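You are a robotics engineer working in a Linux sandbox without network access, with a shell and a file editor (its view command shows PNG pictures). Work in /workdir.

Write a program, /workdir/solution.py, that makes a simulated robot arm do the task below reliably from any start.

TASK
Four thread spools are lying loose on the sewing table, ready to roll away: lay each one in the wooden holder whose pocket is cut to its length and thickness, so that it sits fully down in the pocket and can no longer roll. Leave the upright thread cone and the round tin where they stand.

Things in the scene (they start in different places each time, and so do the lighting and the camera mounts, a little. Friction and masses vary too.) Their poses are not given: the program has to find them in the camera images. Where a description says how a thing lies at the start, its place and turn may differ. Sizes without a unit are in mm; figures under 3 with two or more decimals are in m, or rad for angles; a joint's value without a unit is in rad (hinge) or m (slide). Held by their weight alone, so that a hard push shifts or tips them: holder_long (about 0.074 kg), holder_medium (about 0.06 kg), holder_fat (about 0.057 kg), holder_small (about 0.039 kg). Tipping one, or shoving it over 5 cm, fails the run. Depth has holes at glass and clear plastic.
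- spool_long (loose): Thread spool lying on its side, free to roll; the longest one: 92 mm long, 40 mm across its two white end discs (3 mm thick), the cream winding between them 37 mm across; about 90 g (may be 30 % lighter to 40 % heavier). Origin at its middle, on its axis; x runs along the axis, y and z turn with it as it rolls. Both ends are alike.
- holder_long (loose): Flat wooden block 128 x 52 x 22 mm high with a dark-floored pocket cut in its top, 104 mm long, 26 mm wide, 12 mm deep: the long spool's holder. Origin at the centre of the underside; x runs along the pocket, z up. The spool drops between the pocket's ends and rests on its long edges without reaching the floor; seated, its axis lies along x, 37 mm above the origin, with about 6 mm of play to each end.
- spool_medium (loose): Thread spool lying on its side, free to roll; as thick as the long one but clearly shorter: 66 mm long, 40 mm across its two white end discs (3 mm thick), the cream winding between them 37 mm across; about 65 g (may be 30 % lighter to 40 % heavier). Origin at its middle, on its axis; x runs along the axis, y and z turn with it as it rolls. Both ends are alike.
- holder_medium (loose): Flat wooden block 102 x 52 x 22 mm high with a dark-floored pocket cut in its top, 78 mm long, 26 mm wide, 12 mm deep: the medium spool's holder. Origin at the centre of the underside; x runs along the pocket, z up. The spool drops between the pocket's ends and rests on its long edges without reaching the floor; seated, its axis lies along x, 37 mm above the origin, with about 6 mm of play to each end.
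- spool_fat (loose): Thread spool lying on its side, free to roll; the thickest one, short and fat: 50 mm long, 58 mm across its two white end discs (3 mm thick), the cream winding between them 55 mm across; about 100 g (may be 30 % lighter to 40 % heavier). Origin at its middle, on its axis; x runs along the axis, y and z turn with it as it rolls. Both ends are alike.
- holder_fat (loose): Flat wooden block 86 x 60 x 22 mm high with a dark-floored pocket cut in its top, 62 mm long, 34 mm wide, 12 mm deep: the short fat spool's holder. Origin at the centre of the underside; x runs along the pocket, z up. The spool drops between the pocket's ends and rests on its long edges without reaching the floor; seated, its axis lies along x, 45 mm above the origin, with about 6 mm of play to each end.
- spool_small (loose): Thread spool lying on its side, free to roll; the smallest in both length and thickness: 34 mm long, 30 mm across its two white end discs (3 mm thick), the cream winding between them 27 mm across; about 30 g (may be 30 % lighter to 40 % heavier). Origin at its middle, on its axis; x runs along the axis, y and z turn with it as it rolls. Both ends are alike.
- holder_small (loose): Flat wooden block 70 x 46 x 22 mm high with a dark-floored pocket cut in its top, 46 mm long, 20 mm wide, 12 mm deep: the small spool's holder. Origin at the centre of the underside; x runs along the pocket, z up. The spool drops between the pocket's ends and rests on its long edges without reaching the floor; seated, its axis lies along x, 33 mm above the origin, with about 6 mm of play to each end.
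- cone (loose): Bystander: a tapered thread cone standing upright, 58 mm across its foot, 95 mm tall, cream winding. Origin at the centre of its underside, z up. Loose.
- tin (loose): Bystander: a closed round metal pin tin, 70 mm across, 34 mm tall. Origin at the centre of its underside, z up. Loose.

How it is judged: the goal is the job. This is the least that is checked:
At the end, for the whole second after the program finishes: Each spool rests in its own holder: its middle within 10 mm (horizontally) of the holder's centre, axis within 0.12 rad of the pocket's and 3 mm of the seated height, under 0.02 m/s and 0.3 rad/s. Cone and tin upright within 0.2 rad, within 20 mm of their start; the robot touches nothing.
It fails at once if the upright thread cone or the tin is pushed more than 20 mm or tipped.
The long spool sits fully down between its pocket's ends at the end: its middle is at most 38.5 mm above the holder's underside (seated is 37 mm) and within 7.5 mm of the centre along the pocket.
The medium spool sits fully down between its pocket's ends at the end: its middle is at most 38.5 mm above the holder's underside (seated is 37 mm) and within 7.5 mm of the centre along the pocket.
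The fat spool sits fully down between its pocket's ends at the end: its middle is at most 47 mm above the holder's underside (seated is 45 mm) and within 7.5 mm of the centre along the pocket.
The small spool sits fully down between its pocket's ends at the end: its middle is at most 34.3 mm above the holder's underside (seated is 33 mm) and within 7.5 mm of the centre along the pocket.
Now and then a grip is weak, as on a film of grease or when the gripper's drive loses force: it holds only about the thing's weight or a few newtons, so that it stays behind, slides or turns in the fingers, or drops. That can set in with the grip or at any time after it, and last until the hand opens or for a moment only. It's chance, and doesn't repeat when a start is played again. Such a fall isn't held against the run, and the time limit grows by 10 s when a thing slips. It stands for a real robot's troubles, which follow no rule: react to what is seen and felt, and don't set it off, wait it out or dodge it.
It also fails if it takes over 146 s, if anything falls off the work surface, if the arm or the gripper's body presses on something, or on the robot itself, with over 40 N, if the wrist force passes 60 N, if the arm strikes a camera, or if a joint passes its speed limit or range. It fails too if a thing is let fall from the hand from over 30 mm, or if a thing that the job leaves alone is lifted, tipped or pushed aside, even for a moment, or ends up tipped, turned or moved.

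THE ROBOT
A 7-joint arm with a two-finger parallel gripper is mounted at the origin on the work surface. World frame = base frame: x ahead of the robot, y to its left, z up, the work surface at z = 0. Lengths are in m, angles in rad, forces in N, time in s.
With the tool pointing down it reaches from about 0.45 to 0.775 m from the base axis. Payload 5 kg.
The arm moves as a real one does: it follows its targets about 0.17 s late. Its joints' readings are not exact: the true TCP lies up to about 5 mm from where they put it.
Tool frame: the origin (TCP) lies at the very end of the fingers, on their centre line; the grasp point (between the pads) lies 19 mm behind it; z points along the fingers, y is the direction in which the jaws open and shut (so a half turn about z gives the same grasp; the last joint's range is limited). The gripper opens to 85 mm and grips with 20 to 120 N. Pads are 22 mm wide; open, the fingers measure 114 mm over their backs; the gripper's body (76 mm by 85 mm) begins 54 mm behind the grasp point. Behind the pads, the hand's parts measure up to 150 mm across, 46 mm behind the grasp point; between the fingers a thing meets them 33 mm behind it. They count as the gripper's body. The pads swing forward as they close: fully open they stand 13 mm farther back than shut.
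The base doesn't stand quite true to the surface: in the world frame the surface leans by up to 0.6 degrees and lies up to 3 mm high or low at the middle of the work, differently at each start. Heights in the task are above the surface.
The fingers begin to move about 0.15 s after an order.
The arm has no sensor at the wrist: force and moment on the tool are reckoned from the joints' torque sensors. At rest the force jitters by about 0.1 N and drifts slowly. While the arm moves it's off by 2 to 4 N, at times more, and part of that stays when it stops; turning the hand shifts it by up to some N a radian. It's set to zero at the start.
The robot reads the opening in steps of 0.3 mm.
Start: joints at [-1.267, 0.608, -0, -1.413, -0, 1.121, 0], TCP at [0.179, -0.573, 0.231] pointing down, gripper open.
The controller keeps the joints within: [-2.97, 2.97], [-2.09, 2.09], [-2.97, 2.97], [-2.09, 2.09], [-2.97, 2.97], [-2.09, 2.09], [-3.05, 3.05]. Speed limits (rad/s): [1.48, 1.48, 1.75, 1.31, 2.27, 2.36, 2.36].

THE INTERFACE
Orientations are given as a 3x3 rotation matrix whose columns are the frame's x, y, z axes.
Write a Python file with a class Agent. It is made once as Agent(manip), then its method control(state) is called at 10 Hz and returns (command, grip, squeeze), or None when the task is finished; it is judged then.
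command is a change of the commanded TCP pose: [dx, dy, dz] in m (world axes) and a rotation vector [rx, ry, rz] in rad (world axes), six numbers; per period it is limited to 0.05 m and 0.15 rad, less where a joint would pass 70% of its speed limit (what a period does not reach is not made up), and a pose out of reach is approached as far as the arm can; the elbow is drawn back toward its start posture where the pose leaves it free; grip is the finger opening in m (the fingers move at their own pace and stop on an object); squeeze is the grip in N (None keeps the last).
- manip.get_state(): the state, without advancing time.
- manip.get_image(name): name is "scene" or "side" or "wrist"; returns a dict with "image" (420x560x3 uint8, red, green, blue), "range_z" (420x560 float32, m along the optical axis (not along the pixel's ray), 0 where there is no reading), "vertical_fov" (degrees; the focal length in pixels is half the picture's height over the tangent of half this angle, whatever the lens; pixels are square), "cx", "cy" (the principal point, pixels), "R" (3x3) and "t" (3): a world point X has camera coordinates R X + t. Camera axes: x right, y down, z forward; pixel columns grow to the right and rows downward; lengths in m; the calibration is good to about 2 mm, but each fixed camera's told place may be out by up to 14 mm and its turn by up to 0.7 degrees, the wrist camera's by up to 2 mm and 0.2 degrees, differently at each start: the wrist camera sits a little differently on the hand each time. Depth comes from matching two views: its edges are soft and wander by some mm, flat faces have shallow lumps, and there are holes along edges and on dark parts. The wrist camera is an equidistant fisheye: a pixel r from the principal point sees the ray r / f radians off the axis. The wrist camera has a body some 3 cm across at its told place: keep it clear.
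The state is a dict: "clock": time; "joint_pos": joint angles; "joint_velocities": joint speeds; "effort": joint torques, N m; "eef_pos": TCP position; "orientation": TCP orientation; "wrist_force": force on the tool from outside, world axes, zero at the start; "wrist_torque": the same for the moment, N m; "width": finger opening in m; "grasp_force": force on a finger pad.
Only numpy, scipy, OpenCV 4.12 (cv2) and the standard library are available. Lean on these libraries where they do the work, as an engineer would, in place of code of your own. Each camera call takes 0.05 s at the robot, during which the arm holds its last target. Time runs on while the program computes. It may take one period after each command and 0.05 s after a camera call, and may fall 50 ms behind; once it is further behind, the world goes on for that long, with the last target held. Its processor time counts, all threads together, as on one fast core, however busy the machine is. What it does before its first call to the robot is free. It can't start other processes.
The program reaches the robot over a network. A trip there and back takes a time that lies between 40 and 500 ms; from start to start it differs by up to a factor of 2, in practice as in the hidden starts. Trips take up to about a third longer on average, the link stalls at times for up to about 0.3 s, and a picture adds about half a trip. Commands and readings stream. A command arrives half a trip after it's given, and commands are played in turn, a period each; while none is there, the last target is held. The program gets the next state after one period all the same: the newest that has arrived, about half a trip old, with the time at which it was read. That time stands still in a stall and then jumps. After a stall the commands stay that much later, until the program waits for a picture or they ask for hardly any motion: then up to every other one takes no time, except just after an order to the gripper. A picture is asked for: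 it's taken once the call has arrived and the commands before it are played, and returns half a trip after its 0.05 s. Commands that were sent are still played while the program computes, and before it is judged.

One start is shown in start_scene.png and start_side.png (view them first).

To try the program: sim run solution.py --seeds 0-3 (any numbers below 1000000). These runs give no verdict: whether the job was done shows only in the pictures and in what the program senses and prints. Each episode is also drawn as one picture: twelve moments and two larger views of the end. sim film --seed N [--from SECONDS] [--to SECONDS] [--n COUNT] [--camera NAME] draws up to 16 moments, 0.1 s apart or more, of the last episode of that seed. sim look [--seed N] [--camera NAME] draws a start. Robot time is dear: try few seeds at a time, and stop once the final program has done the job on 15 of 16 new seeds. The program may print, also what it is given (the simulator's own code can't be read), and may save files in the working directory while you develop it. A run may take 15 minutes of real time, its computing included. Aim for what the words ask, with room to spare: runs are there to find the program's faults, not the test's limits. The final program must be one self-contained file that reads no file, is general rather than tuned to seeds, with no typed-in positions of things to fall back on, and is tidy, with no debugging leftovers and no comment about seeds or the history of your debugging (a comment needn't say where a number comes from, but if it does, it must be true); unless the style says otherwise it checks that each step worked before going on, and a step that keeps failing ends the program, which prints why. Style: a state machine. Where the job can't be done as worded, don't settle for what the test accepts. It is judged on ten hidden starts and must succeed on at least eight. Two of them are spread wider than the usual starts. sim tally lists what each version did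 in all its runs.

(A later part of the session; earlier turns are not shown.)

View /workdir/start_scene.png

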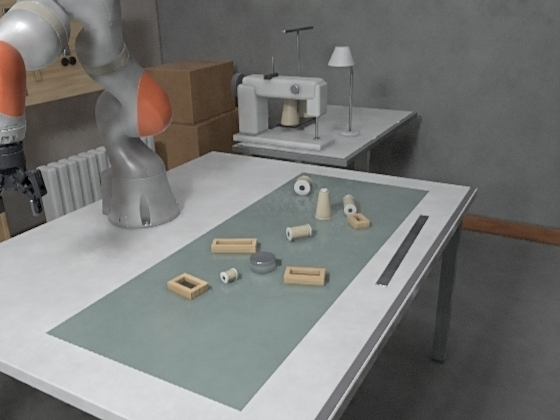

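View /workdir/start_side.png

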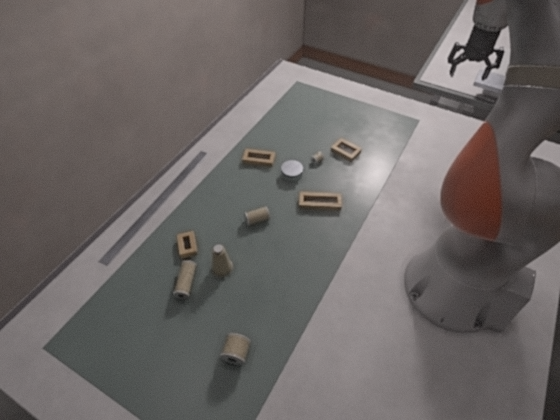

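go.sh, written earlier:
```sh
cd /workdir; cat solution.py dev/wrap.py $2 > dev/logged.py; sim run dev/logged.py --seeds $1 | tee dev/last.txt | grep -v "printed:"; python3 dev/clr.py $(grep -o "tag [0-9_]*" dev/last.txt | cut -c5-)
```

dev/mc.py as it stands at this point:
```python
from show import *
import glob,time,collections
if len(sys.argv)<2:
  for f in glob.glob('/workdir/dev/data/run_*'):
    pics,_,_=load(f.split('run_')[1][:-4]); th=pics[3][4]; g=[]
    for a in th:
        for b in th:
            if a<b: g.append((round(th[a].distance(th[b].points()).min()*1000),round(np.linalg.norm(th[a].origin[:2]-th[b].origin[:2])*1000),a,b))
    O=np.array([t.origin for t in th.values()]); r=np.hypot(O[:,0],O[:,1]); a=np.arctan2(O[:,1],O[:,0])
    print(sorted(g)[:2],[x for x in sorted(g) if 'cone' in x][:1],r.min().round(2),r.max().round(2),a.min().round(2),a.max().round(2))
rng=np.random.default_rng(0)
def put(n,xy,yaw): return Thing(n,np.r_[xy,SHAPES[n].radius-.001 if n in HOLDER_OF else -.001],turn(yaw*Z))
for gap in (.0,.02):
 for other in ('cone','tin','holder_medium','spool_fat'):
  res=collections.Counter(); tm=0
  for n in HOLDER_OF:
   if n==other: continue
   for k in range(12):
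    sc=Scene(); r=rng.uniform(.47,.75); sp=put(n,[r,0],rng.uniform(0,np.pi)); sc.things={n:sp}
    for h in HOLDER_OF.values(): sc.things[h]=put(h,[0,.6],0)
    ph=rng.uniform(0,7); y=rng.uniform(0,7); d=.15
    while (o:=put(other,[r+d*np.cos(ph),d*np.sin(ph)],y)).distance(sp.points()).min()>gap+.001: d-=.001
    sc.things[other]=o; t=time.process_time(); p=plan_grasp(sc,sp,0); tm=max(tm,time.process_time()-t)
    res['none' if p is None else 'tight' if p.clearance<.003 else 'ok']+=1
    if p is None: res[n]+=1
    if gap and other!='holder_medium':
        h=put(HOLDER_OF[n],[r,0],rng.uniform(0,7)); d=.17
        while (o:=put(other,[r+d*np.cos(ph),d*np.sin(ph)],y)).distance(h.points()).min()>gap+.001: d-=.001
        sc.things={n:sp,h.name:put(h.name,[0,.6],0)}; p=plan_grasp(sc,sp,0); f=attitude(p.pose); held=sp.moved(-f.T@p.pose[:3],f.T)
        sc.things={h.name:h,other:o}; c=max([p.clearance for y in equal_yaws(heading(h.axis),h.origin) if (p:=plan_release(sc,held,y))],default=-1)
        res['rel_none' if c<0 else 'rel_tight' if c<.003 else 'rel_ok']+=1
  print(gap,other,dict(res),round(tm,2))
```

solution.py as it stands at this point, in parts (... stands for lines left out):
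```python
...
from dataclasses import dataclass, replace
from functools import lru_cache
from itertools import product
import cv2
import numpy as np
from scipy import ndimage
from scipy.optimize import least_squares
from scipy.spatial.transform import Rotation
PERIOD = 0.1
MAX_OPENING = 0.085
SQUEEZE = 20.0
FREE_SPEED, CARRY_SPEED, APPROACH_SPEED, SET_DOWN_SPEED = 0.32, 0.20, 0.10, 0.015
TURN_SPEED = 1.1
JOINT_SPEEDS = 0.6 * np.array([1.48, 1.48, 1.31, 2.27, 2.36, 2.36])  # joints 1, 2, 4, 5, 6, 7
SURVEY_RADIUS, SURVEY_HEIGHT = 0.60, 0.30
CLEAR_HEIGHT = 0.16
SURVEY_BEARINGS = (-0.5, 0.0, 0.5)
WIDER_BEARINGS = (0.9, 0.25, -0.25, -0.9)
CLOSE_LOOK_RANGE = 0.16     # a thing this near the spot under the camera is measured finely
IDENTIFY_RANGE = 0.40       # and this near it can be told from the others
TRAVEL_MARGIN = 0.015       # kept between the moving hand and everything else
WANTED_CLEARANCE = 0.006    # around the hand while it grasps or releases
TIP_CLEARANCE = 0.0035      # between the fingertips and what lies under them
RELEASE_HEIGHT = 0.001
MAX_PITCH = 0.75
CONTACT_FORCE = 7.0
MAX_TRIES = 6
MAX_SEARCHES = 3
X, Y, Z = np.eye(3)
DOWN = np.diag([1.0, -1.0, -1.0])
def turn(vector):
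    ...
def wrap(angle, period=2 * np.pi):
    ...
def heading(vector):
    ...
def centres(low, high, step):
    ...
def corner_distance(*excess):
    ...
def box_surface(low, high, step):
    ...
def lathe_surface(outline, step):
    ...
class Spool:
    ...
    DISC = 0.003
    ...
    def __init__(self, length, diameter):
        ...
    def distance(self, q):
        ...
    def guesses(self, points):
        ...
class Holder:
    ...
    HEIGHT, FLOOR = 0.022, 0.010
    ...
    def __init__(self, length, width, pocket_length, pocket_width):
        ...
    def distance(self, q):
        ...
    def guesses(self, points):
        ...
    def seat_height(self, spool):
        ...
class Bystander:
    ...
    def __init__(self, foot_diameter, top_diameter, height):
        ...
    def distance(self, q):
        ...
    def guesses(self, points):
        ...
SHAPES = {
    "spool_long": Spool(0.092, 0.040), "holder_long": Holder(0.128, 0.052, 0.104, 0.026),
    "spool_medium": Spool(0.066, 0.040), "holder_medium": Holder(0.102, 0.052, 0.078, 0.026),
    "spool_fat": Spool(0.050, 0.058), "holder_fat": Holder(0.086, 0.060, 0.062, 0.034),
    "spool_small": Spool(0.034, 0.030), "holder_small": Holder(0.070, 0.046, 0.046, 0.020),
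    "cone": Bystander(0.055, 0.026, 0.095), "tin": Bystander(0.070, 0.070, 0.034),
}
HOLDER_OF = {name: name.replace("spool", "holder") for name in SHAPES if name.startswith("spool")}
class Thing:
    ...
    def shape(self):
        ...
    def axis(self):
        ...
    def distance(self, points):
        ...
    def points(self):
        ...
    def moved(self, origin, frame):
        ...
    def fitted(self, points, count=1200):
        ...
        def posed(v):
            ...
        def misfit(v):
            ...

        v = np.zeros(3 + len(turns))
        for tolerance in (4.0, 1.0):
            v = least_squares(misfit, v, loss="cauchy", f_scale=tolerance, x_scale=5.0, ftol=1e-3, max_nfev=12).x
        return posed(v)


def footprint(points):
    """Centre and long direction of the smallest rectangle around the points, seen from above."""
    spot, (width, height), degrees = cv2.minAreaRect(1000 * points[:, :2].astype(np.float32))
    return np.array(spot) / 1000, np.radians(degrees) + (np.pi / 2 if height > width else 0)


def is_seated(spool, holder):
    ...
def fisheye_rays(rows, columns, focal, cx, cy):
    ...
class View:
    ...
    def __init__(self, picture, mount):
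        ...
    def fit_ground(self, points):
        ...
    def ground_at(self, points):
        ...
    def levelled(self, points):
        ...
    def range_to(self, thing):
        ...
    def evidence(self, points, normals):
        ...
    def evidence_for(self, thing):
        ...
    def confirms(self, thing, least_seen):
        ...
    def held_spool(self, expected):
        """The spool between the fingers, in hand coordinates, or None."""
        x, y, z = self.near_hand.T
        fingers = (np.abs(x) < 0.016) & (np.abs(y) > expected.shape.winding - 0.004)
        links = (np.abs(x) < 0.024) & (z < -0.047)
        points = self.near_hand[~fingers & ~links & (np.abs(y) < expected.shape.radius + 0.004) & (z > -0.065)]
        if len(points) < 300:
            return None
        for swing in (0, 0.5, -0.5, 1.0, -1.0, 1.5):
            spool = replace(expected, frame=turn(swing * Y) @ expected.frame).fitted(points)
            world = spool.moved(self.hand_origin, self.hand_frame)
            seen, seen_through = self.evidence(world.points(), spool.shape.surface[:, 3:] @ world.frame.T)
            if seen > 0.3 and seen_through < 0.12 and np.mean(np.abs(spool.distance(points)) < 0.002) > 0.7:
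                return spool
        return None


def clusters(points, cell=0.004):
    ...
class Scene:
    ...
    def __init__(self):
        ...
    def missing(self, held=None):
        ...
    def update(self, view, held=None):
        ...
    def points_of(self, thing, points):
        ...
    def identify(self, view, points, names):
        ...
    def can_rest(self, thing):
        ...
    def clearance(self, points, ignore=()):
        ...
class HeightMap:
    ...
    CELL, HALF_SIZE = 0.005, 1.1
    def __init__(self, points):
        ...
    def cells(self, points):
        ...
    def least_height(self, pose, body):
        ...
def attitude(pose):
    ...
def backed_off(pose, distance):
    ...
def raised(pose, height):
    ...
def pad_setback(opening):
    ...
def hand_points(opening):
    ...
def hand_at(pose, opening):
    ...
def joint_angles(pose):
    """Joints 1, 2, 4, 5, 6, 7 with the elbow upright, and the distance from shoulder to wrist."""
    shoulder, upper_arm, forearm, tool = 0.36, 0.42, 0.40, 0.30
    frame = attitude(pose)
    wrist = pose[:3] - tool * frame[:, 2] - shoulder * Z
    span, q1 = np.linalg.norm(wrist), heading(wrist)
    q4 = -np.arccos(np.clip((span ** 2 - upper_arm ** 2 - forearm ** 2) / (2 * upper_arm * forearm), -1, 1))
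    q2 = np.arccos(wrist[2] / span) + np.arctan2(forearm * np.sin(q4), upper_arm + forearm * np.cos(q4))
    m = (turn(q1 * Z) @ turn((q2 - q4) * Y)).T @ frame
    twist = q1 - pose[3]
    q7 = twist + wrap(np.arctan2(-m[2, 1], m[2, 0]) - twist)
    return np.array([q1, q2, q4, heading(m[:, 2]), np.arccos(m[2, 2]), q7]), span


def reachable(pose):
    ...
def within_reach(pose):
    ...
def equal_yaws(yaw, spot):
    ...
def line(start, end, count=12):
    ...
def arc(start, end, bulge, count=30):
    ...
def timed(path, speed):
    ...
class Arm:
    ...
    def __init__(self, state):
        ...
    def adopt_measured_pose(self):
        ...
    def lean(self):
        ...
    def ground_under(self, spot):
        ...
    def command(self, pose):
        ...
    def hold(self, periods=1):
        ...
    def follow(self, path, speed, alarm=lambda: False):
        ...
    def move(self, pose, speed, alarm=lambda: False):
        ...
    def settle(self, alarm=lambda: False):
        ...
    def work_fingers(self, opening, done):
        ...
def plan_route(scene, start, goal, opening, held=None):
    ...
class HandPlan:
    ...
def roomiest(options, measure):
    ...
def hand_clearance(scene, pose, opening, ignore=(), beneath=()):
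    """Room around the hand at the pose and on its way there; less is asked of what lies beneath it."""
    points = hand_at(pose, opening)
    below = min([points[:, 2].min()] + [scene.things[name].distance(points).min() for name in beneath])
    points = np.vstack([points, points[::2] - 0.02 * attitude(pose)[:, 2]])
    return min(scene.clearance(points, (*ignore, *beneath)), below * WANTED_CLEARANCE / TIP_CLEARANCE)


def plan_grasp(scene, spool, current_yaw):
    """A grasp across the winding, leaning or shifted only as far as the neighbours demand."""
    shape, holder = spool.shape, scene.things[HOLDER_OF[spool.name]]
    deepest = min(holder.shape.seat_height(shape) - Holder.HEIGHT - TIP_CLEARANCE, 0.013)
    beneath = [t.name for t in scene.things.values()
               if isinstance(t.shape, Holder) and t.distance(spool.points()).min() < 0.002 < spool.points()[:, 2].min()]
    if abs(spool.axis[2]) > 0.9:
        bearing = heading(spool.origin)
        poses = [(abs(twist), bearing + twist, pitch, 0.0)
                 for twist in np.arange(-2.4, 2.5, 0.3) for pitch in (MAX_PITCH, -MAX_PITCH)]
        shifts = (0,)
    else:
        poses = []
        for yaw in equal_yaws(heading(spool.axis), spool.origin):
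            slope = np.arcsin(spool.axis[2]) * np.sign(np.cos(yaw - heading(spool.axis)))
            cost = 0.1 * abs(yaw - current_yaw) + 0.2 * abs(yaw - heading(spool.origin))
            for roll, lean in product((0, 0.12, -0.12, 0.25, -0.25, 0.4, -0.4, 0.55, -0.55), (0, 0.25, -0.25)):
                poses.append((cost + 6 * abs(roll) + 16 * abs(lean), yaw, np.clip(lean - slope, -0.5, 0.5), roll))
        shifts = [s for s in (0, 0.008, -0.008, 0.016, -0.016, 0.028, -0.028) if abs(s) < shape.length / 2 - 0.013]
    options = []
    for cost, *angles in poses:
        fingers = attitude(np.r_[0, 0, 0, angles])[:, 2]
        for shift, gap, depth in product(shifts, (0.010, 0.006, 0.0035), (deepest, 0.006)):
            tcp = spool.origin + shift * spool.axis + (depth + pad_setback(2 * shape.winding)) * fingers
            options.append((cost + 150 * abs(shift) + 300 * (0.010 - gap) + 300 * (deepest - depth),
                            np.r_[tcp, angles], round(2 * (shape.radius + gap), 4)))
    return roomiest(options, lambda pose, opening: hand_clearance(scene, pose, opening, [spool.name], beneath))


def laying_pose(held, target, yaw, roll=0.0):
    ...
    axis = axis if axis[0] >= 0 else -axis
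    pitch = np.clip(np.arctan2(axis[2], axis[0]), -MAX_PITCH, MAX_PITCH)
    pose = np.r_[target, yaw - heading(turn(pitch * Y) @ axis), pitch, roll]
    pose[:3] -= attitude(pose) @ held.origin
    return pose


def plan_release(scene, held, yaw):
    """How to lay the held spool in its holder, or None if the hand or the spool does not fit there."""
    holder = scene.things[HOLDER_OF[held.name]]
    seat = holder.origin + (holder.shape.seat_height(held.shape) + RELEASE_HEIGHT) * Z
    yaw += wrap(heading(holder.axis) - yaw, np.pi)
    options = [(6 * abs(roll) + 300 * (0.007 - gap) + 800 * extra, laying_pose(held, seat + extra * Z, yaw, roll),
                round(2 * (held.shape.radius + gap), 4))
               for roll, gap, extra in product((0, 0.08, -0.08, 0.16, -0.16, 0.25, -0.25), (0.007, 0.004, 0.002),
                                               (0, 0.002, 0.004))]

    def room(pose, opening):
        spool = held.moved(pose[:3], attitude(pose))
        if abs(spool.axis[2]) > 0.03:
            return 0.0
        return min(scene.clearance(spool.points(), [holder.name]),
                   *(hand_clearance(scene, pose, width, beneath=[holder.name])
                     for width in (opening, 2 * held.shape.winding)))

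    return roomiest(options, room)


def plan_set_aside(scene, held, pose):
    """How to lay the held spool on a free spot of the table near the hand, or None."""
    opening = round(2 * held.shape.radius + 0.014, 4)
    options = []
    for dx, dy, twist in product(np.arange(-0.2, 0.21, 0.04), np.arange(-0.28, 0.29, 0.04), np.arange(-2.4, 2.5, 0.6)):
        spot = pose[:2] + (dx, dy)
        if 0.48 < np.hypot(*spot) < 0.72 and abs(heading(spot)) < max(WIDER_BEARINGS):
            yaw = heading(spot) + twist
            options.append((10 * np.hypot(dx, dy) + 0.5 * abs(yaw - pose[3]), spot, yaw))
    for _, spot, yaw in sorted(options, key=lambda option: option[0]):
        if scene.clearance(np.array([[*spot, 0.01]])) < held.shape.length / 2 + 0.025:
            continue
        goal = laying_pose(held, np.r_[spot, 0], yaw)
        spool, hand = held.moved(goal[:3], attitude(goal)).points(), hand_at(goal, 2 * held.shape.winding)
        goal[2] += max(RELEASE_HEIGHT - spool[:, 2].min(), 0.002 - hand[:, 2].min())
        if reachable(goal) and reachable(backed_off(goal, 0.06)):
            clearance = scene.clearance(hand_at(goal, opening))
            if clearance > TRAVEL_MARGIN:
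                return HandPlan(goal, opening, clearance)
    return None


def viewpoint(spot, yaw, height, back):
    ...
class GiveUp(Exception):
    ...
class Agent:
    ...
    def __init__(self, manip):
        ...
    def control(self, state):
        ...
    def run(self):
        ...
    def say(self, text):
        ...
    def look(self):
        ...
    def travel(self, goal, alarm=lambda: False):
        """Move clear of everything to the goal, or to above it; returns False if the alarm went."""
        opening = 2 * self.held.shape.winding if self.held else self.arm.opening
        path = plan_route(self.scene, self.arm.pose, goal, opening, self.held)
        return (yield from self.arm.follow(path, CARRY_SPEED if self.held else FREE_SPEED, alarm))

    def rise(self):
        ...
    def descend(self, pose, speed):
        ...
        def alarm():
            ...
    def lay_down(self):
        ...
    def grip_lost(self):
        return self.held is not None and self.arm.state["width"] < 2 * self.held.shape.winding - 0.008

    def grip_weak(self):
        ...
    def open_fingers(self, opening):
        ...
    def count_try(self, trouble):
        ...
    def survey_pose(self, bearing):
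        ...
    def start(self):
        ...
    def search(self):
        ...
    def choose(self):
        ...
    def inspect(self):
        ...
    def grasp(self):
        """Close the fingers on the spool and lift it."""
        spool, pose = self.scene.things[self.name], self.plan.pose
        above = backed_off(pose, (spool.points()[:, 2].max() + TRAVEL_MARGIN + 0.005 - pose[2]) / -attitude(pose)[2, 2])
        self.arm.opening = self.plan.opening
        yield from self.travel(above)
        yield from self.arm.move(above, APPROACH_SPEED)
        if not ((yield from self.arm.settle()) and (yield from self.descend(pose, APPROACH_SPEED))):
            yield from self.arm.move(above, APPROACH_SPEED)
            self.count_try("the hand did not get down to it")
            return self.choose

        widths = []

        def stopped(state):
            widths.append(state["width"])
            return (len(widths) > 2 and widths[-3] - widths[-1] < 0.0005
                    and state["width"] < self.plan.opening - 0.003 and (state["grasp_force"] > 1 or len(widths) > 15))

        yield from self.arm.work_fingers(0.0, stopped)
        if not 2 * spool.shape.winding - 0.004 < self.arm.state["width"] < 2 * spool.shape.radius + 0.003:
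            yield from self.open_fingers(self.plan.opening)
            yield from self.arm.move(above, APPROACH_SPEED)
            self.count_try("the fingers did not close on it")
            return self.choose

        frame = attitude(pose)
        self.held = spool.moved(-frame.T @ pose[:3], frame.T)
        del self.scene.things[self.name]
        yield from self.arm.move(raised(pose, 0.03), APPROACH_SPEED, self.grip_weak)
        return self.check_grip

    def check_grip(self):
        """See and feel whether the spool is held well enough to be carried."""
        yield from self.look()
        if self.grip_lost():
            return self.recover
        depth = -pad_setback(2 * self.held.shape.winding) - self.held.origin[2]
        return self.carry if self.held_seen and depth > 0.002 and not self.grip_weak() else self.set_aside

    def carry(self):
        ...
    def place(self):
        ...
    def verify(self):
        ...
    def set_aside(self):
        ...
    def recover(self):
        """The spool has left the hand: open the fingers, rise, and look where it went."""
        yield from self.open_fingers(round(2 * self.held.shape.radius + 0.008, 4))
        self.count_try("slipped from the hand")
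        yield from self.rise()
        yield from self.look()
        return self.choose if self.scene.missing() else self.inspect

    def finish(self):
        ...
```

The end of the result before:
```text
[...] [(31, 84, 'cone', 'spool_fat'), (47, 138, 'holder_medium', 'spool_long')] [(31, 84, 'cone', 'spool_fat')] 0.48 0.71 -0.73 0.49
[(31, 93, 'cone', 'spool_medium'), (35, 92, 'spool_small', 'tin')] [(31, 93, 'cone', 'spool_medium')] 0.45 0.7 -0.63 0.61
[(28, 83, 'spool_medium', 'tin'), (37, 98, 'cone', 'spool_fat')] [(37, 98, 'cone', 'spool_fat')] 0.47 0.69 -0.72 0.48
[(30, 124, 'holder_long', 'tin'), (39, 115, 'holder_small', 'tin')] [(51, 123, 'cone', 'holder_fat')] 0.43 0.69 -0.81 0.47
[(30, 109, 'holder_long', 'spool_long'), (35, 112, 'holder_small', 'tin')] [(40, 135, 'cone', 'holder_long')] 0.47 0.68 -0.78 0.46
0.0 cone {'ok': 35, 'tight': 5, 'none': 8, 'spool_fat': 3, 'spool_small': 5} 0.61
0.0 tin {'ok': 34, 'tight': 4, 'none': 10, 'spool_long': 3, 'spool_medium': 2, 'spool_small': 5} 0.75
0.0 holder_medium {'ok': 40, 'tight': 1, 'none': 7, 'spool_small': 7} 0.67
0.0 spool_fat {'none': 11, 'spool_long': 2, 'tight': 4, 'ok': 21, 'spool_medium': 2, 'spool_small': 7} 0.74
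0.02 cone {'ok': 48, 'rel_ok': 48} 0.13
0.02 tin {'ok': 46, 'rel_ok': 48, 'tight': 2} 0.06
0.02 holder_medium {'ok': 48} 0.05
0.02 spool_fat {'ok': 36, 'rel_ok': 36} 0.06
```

```bash
cd /workdir; python3 - <<'E'
s=open('solution.py').read()
def R(a,b):
    global s
    assert s.count(a)==1,a
    s=s.replace(a,b)
R('''def footprint(points):''','''def by_the_ends(held):
    """Whether a spool, given in hand coordinates, has its ends rather than its sides at the pads."""
    return abs(held.axis[1]) > 0.7


def grip_width(held):
    return held.shape.length if by_the_ends(held) else 2 * held.shape.winding


def footprint(points):''')
R('''        fingers = (np.abs(x) < 0.016) & (np.abs(y) > expected.shape.winding - 0.004)
''','''        pad = grip_width(expected) / 2
        fingers = (np.abs(x) < 0.016) & (np.abs(y) > pad - 0.004)
''')
R("(np.abs(y) < expected.shape.radius + 0.004)","(np.abs(y) < pad + 0.005)")
a=s.index("def plan_grasp"); b=s.index("def plan_release")
s=s[:a]+'''def grasp_ways(spool, current_yaw):
    """Ways to take the spool, as (cost, hand angles, width between the pads, shift along the axis)."""
    shape, bearing, along = spool.shape, heading(spool.origin), heading(spool.axis)
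    if abs(spool.axis[2]) > 0.9:
        # Standing on an end: taken at a slant, it can be turned onto its side.
        for twist, pitch in product(np.arange(-2.4, 2.5, 0.3), (MAX_PITCH, -MAX_PITCH)):
            yield abs(twist), (bearing + twist, pitch, 0), 2 * shape.winding, 0
        return
    shifts = [s for s in (0, 0.008, -0.008, 0.016, -0.016, 0.028, -0.028) if abs(s) < shape.length / 2 - 0.013]
    for yaw in equal_yaws(along, spool.origin):
        slope = np.arcsin(spool.axis[2]) * np.sign(np.cos(yaw - along))
        cost = 0.1 * abs(yaw - current_yaw) + 0.2 * abs(yaw - bearing)
        for roll, lean, shift in product((0, 0.12, -0.12, 0.25, -0.25, 0.4, -0.4), (0, 0.25, -0.25), shifts):
            yield (cost + 6 * abs(roll) + 16 * abs(lean) + 150 * abs(shift),
                   (yaw, np.clip(lean - slope, -0.5, 0.5), roll), 2 * shape.winding, shift)
    if shape.length < MAX_OPENING - 0.01 and abs(spool.axis[2]) < 0.2:
        for yaw, pitch in product(equal_yaws(along + np.pi / 2, spool.origin), (0, 0.25, -0.25, 0.5, -0.5)):
            yield 4 + 0.2 * abs(yaw - bearing) + 3 * abs(pitch), (yaw, pitch, 0), shape.length, 0


def plan_grasp(scene, spool, current_yaw):
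    """An upright grasp across the middle of the winding, changed only as far as the neighbours demand."""
    seat = SHAPES[HOLDER_OF[spool.name]].seat_height(spool.shape)
    deepest = min(seat - Holder.HEIGHT - TIP_CLEARANCE, 0.013)
    surface = spool.points()
    beneath = [name for name, thing in scene.things.items()
               if isinstance(thing.shape, Holder) and thing.distance(surface).min() < 0.002 < surface[:, 2].min()]
    options = []
    for cost, angles, width, shift in grasp_ways(spool, current_yaw):
        fingers = attitude(np.r_[0, 0, 0, angles])[:, 2]
        for gap, depth in product((0.0115, 0.0075, 0.005), (deepest, 0.006)):
            tcp = spool.origin + shift * spool.axis + (depth + pad_setback(width)) * fingers
            options.append((cost + 300 * (0.0115 - gap) + 300 * (deepest - depth),
                            np.r_[tcp, angles], min(width + 2 * gap, MAX_OPENING)))
    return roomiest(options, lambda pose, opening: hand_clearance(scene, pose, opening, [spool.name], beneath))


def laying_pose(held, target, yaw, roll=0.0):
    """The hand pose that puts the held spool's middle at `target`, its axis level and along `yaw`."""
    axis = turn(roll * X) @ DOWN @ held.axis
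    axis = axis if axis[0] >= 0 else -axis
    pitch = 0 if by_the_ends(held) else np.clip(np.arctan2(axis[2], axis[0]), -MAX_PITCH, MAX_PITCH)
    pose = np.r_[target, yaw - heading(turn(pitch * Y) @ axis), pitch, roll]
    pose[:3] -= attitude(pose) @ held.origin
    return pose


'''+s[b:]
R('''round(2 * (held.shape.radius + gap), 4))
               for roll, gap, extra in product((0, 0.08, -0.08, 0.16, -0.16, 0.25, -0.25), (0.007, 0.004, 0.002),''',
'''grip_width(held) + 2 * gap)
               for roll, gap, extra in product((0, 0.08, -0.08, 0.16, -0.16, 0.25, -0.25), (0.008, 0.005, 0.003),''')
R("300 * (0.007 - gap)","300 * (0.008 - gap)")
R("(opening, 2 * held.shape.winding)","(opening, grip_width(held))")
R("opening = round(2 * held.shape.radius + 0.014, 4)","opening = grip_width(held) + 0.016")
R("hand_at(goal, 2 * held.shape.winding)","hand_at(goal, grip_width(held))")
R("opening = 2 * self.held.shape.winding if self.held","opening = grip_width(self.held) if self.held")
R('''["width"] < 2 * self.held.shape.winding - 0.008''','''["width"] < grip_width(self.held) - 0.008''')
R('''        if not 2 * spool.shape.winding - 0.004 < self.arm.state["width"] < 2 * spool.shape.radius + 0.003:
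''','''        held = spool.moved(-attitude(pose).T @ pose[:3], attitude(pose).T)
        if not -0.004 < self.arm.state["width"] - grip_width(held) < 0.006:
''')
R('''        frame = attitude(pose)
        self.held = spool.moved(-frame.T @ pose[:3], frame.T)
''','''        self.held = held
''')
R('''        depth = -pad_setback(2 * self.held.shape.winding) - self.held.origin[2]
        return self.carry if self.held_seen and depth > 0.002 and not self.grip_weak() else self.set_aside
''','''        depth = -pad_setback(grip_width(self.held)) - self.held.origin[2]
        if not self.held_seen or depth < 0.002 or self.grip_weak() or by_the_ends(self.held):
            return self.set_aside
        return self.carry
''')
R("round(2 * self.held.shape.radius + 0.008, 4)","grip_width(self.held) + 0.012")
open('solution.py','w').write(s)
E
sed -i 's/^if len(sys.argv)<2:/if 0:/; s/for gap in (.0,.02)/for gap in (.0,)/' dev/mc.py; OPENBLAS_NUM_THREADS=1 python3 dev/mc.py
cat > dev/fault1.py <<'E'

Logged = Agent
class Agent(Logged):
    """Lays each spool down badly once."""
    def __init__(s,m):
        Logged.__init__(s,m); s.done=set()
    def place(s):
        if s.name in s.done: return (yield from Logged.place(s))
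        s.done.add(s.name); how=FAULTS.get(s.name); h=s.scene.things[HOLDER_OF[s.name]]; pose=s.plan.pose.copy(); sh=s.held.shape
        if not how: return (yield from Logged.place(s))
        s.say('INJECT %s %s'%(s.name,how)); op=s.plan.opening
        if how=='rim': pose[:3]+=h.axis*.010+Z*.005
        if how=='cross': pose[3]+=1.2*np.sign(heading(pose)-pose[3]); pose[2]+=.007
        if how in('side','roll'):
            sg=max((1,-1),key=lambda g:s.scene.clearance((h.origin+g*h.frame[:,1]*.06+Z*.01)[None],[h.name]))
            pose[:3]+=sg*h.frame[:,1]*(h.shape.half[1]+sh.radius+.001); pose[2]=.022+.003; op=grip_width(s.held)+.008
        yield from s.travel(raised(pose,.02)); yield from s.arm.move(pose,.05); yield from s.arm.settle()
        if how=='rim':
            s.scene.things[s.name]=s.held.moved(s.arm.pose[:3],attitude(s.arm.pose))
            yield from s.open_fingers(op); yield from s.arm.move(backed_off(s.arm.pose,.045),.1); return s.verify
        return s.recover
FAULTS={'spool_long':'rim','spool_medium':'cross','spool_small':'side','spool_fat':'rim'}
E
bash dev/go.sh 8-9 dev/fault1.py
```

```text
0.0 cone {'ok': 39, 'tight': 7, 'none': 2, 'spool_small': 2} 0.55
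0.0 tin {'ok': 39, 'tight': 5, 'none': 4, 'spool_long': 3, 'spool_small': 1} 0.6
0.0 holder_medium {'ok': 44, 'tight': 2, 'none': 2, 'spool_small': 2} 0.57
0.0 spool_fat {'none': 3, 'spool_long': 2, 'tight': 6, 'ok': 27, 'spool_small': 1} 0.61
seed 8: stopped at 122.12 s: the program stopped with an error, or used up its computing time (122.12 s, 0.86 s of it while the program computed)
  peaks (forces smoothed over 0.04 s; joint_speed as a share of its limit): {'wrist_N': 3.21, 'joint_speed': 0.59}
    Traceback (most recent call last):
      File "/workdir/dev/logged.py", line 1088, in control
        pickle.dump((s.pics, s.log, s.mount), open('/workdir/dev/data/run_%s.pkl'%s.tag,'wb'))
        ~~~~~~~~~~~^^^^^^^^^^^^^^^^^^^^^^^^^^^^^^^^^^^^^^^^^^^^^^^^^^^^^^^^^^^^^^^^^^^^^^^^^^^
    OSError: [Errno 27] File too large
    [  15.3 s]    held [ -0.6129  -2.4462 -17.2916] [ 1.     -0.     -0.0002] w 0.0544 F 22
    [  15.3 s] INJECT spool_fat rim
    [  19.1 s] spool_fat: not seated after release
    [  19.1 s]    seat [ 9.8494 -0.4651  2.2536] [ 0.9915 -0.0016  0.1305]
    [  29.6 s]    held [-0.4142 -2.3546 -8.2007] [1.     0.002  0.0075] w 0.0261 F 23
    [  29.6 s] INJECT spool_small side
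    [  31.5 s] spool_small: slipped from the hand
    [  35.4 s] grasp spool_small HandPlan(pose=array([ 0.2674, -0.3728,  0.0059, -2.2361,  0.    ,  0.    ]), opening=0.057, clearance=np.float64(0.005273191061468403))
    [  44.7 s] spool_small: badly held, or no room at its holder; laid aside
    [  53.2 s]    held [-0.1258 -2.2424 -8.3287] [-0.9999  0.0087 -0.008 ] w 0.0261 F 23
    [  58.4 s] spool_small: seated
    [  58.4 s]    seat [-0.3205  0.0016 -0.2132] [ 1.     -0.0042  0.0046]
    [  68.8 s]    held [ -0.35    -2.3293 -13.1892] [1.     0.0038 0.0009] w 0.0361 F 23
    [  68.8 s] INJECT spool_long rim
    [  72.5 s] spool_long: not seated after release
    [  72.5 s]    seat [10.0284 -0.8566  2.1726] [-0.9981  0.0162 -0.0602]
    [  79.9 s]    held [ -0.0458  -2.3543 -13.0824] [-1.    -0.002  0.   ] w 0.0361 F 23
    [  79.9 s] INJECT spool_medium cross
    [  82.5 s] spool_medium: slipped from the hand
    [  91.2 s]    held [ -0.543   -2.3191 -13.2368] [ 1.      0.0057 -0.0032] w 0.0364 F 15
    [  96.5 s] spool_medium: seated
    [  96.5 s]    seat [-0.1629 -0.1699 -0.603 ] [-1.     -0.0025 -0.0027]
    [  98.5 s] grasp spool_long HandPlan(pose=array([ 0.4357,  0.0957,  0.0256, -0.2236,  0.0605,  0.    ]), opening=0.06, clearance=np.float64(0.016384230061493355))
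    [ 103.6 s]    held [  0.8968  -2.2985 -13.3293] [ 0.9998  0.0214 -0.0012] w 0.0364 F 23
    [ 108.9 s] spool_long: seated
    [ 108.9 s]    seat [ 0.1755 -0.2873 -0.3389] [-1.      0.0002  0.0003]
    [ 110.6 s] grasp spool_fat HandPlan(pose=array([ 0.4085,  0.3185,  0.03  , -0.5267,  0.126 ,  0.    ]), opening=0.078, clearance=np.float64(0.033830740247620165))
    [ 115.8 s]    held [  0.0086  -2.2428 -17.5953] [-0.9999 -0.0101 -0.002 ] w 0.0544 F 24
    [ 121.3 s] spool_fat: seated
    [ 121.3 s]    seat [-0.8305 -0.6953 -0.5036] [1.     0.0028 0.0013]
    [ 122.1 s] all four spools are seated
seed 9: stopped at 125.20 s: the program stopped with an error, or used up its computing time (125.2 s, 1.13 s of it while the program computed)
  peaks (forces smoothed over 0.04 s; joint_speed as a share of its limit): {'wrist_N': 24.24, 'joint_speed': 0.54}
    Traceback (most recent call last):
      File "/workdir/dev/logged.py", line 1088, in control
        pickle.dump((s.pics, s.log, s.mount), open('/workdir/dev/data/run_%s.pkl'%s.tag,'wb'))
        ~~~~~~~~~~~^^^^^^^^^^^^^^^^^^^^^^^^^^^^^^^^^^^^^^^^^^^^^^^^^^^^^^^^^^^^^^^^^^^^^^^^^^^
    OSError: [Errno 27] File too large
    [  16.3 s]    held [  0.0281  -0.8211 -12.8717] [-1.     -0.0003 -0.0008] w 0.0361 F 23
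    [  16.3 s] INJECT spool_long rim
    [  20.1 s] spool_long: not seated after release
    [  20.1 s]    seat [10.3945 -0.0434  1.9133] [0.9983 0.004  0.0584]
    [  26.5 s]    held [  0.3945  -0.7864 -12.6847] [-1.     -0.0047  0.0001] w 0.0361 F 24
    [  29.5 s] spool_long: touched down early
    [  31.8 s] spool_long: seated
    [  31.8 s]    seat [ 0.9476 -0.2322 -0.5677] [ 1.     -0.0007 -0.0007]
    [  43.1 s]    held [ -0.668   -0.94   -17.0429] [1.     0.0004 0.0071] w 0.0544 F 22
    [  43.1 s] INJECT spool_fat rim
    [  47.0 s] spool_fat: not seated after release
    [  47.0 s]    seat [ 9.7997 -0.4191  2.0812] [0.9919 0.003  0.1269]
    [  55.6 s]    held [  0.0483  -0.9512 -12.9179] [-1.      0.     -0.0013] w 0.0361 F 23
    [  55.6 s] INJECT spool_medium cross
    [  58.3 s] spool_medium: slipped from the hand
    [  67.1 s]    held [  0.1256  -0.9824 -12.8891] [-1.     -0.0021 -0.0008] w 0.0361 F 22
    [  72.6 s] spool_medium: seated
    [  72.6 s]    seat [-0.1663 -0.2756 -0.7397] [ 0.9999 -0.0099 -0.002 ]
    [  74.5 s] grasp spool_fat HandPlan(pose=array([ 0.5995, -0.182 ,  0.0297,  0.6525, -0.1285,  0.    ]), opening=0.078, clearance=np.float64(0.026621124859890852))
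    [  80.2 s]    held [ -0.4564  -0.9008 -16.9523] [ 1.     -0.0062 -0.002 ] w 0.0541 F 24
    [  85.7 s] spool_fat: seated
    [  85.7 s]    seat [ 0.6045  0.0548 -0.7654] [1.     0.0044 0.0025]
    [  94.2 s]    held [-0.4802 -0.8782 -7.8909] [1.     0.0046 0.0052] w 0.0264 F 9
    [  94.2 s] INJECT spool_small side
    [  96.2 s] spool_small: slipped from the hand
    [ 100.2 s] grasp spool_small HandPlan(pose=array([0.364 , 0.1905, 0.006 , 1.0933, 0.25  , 0.    ]), opening=0.057, clearance=np.float64(0.0015233381572004288))
    [ 110.3 s] spool_small: badly held, or no room at its holder; laid aside
    [ 118.9 s]    held [-0.1202 -0.7649 -7.852 ] [-1.      0.0004 -0.0064] w 0.0261 F 23
    [ 124.4 s] spool_small: seated
    [ 124.4 s]    seat [ 0.2606  0.0265 -0.2405] [-0.9999 -0.002  -0.0141]
    [ 125.2 s] all four spools are seated
seed 8 drawn, picture: /workdir/pics/film_13_8.png
seed 9 drawn, picture: /workdir/pics/film_13_9.png
2 run
```

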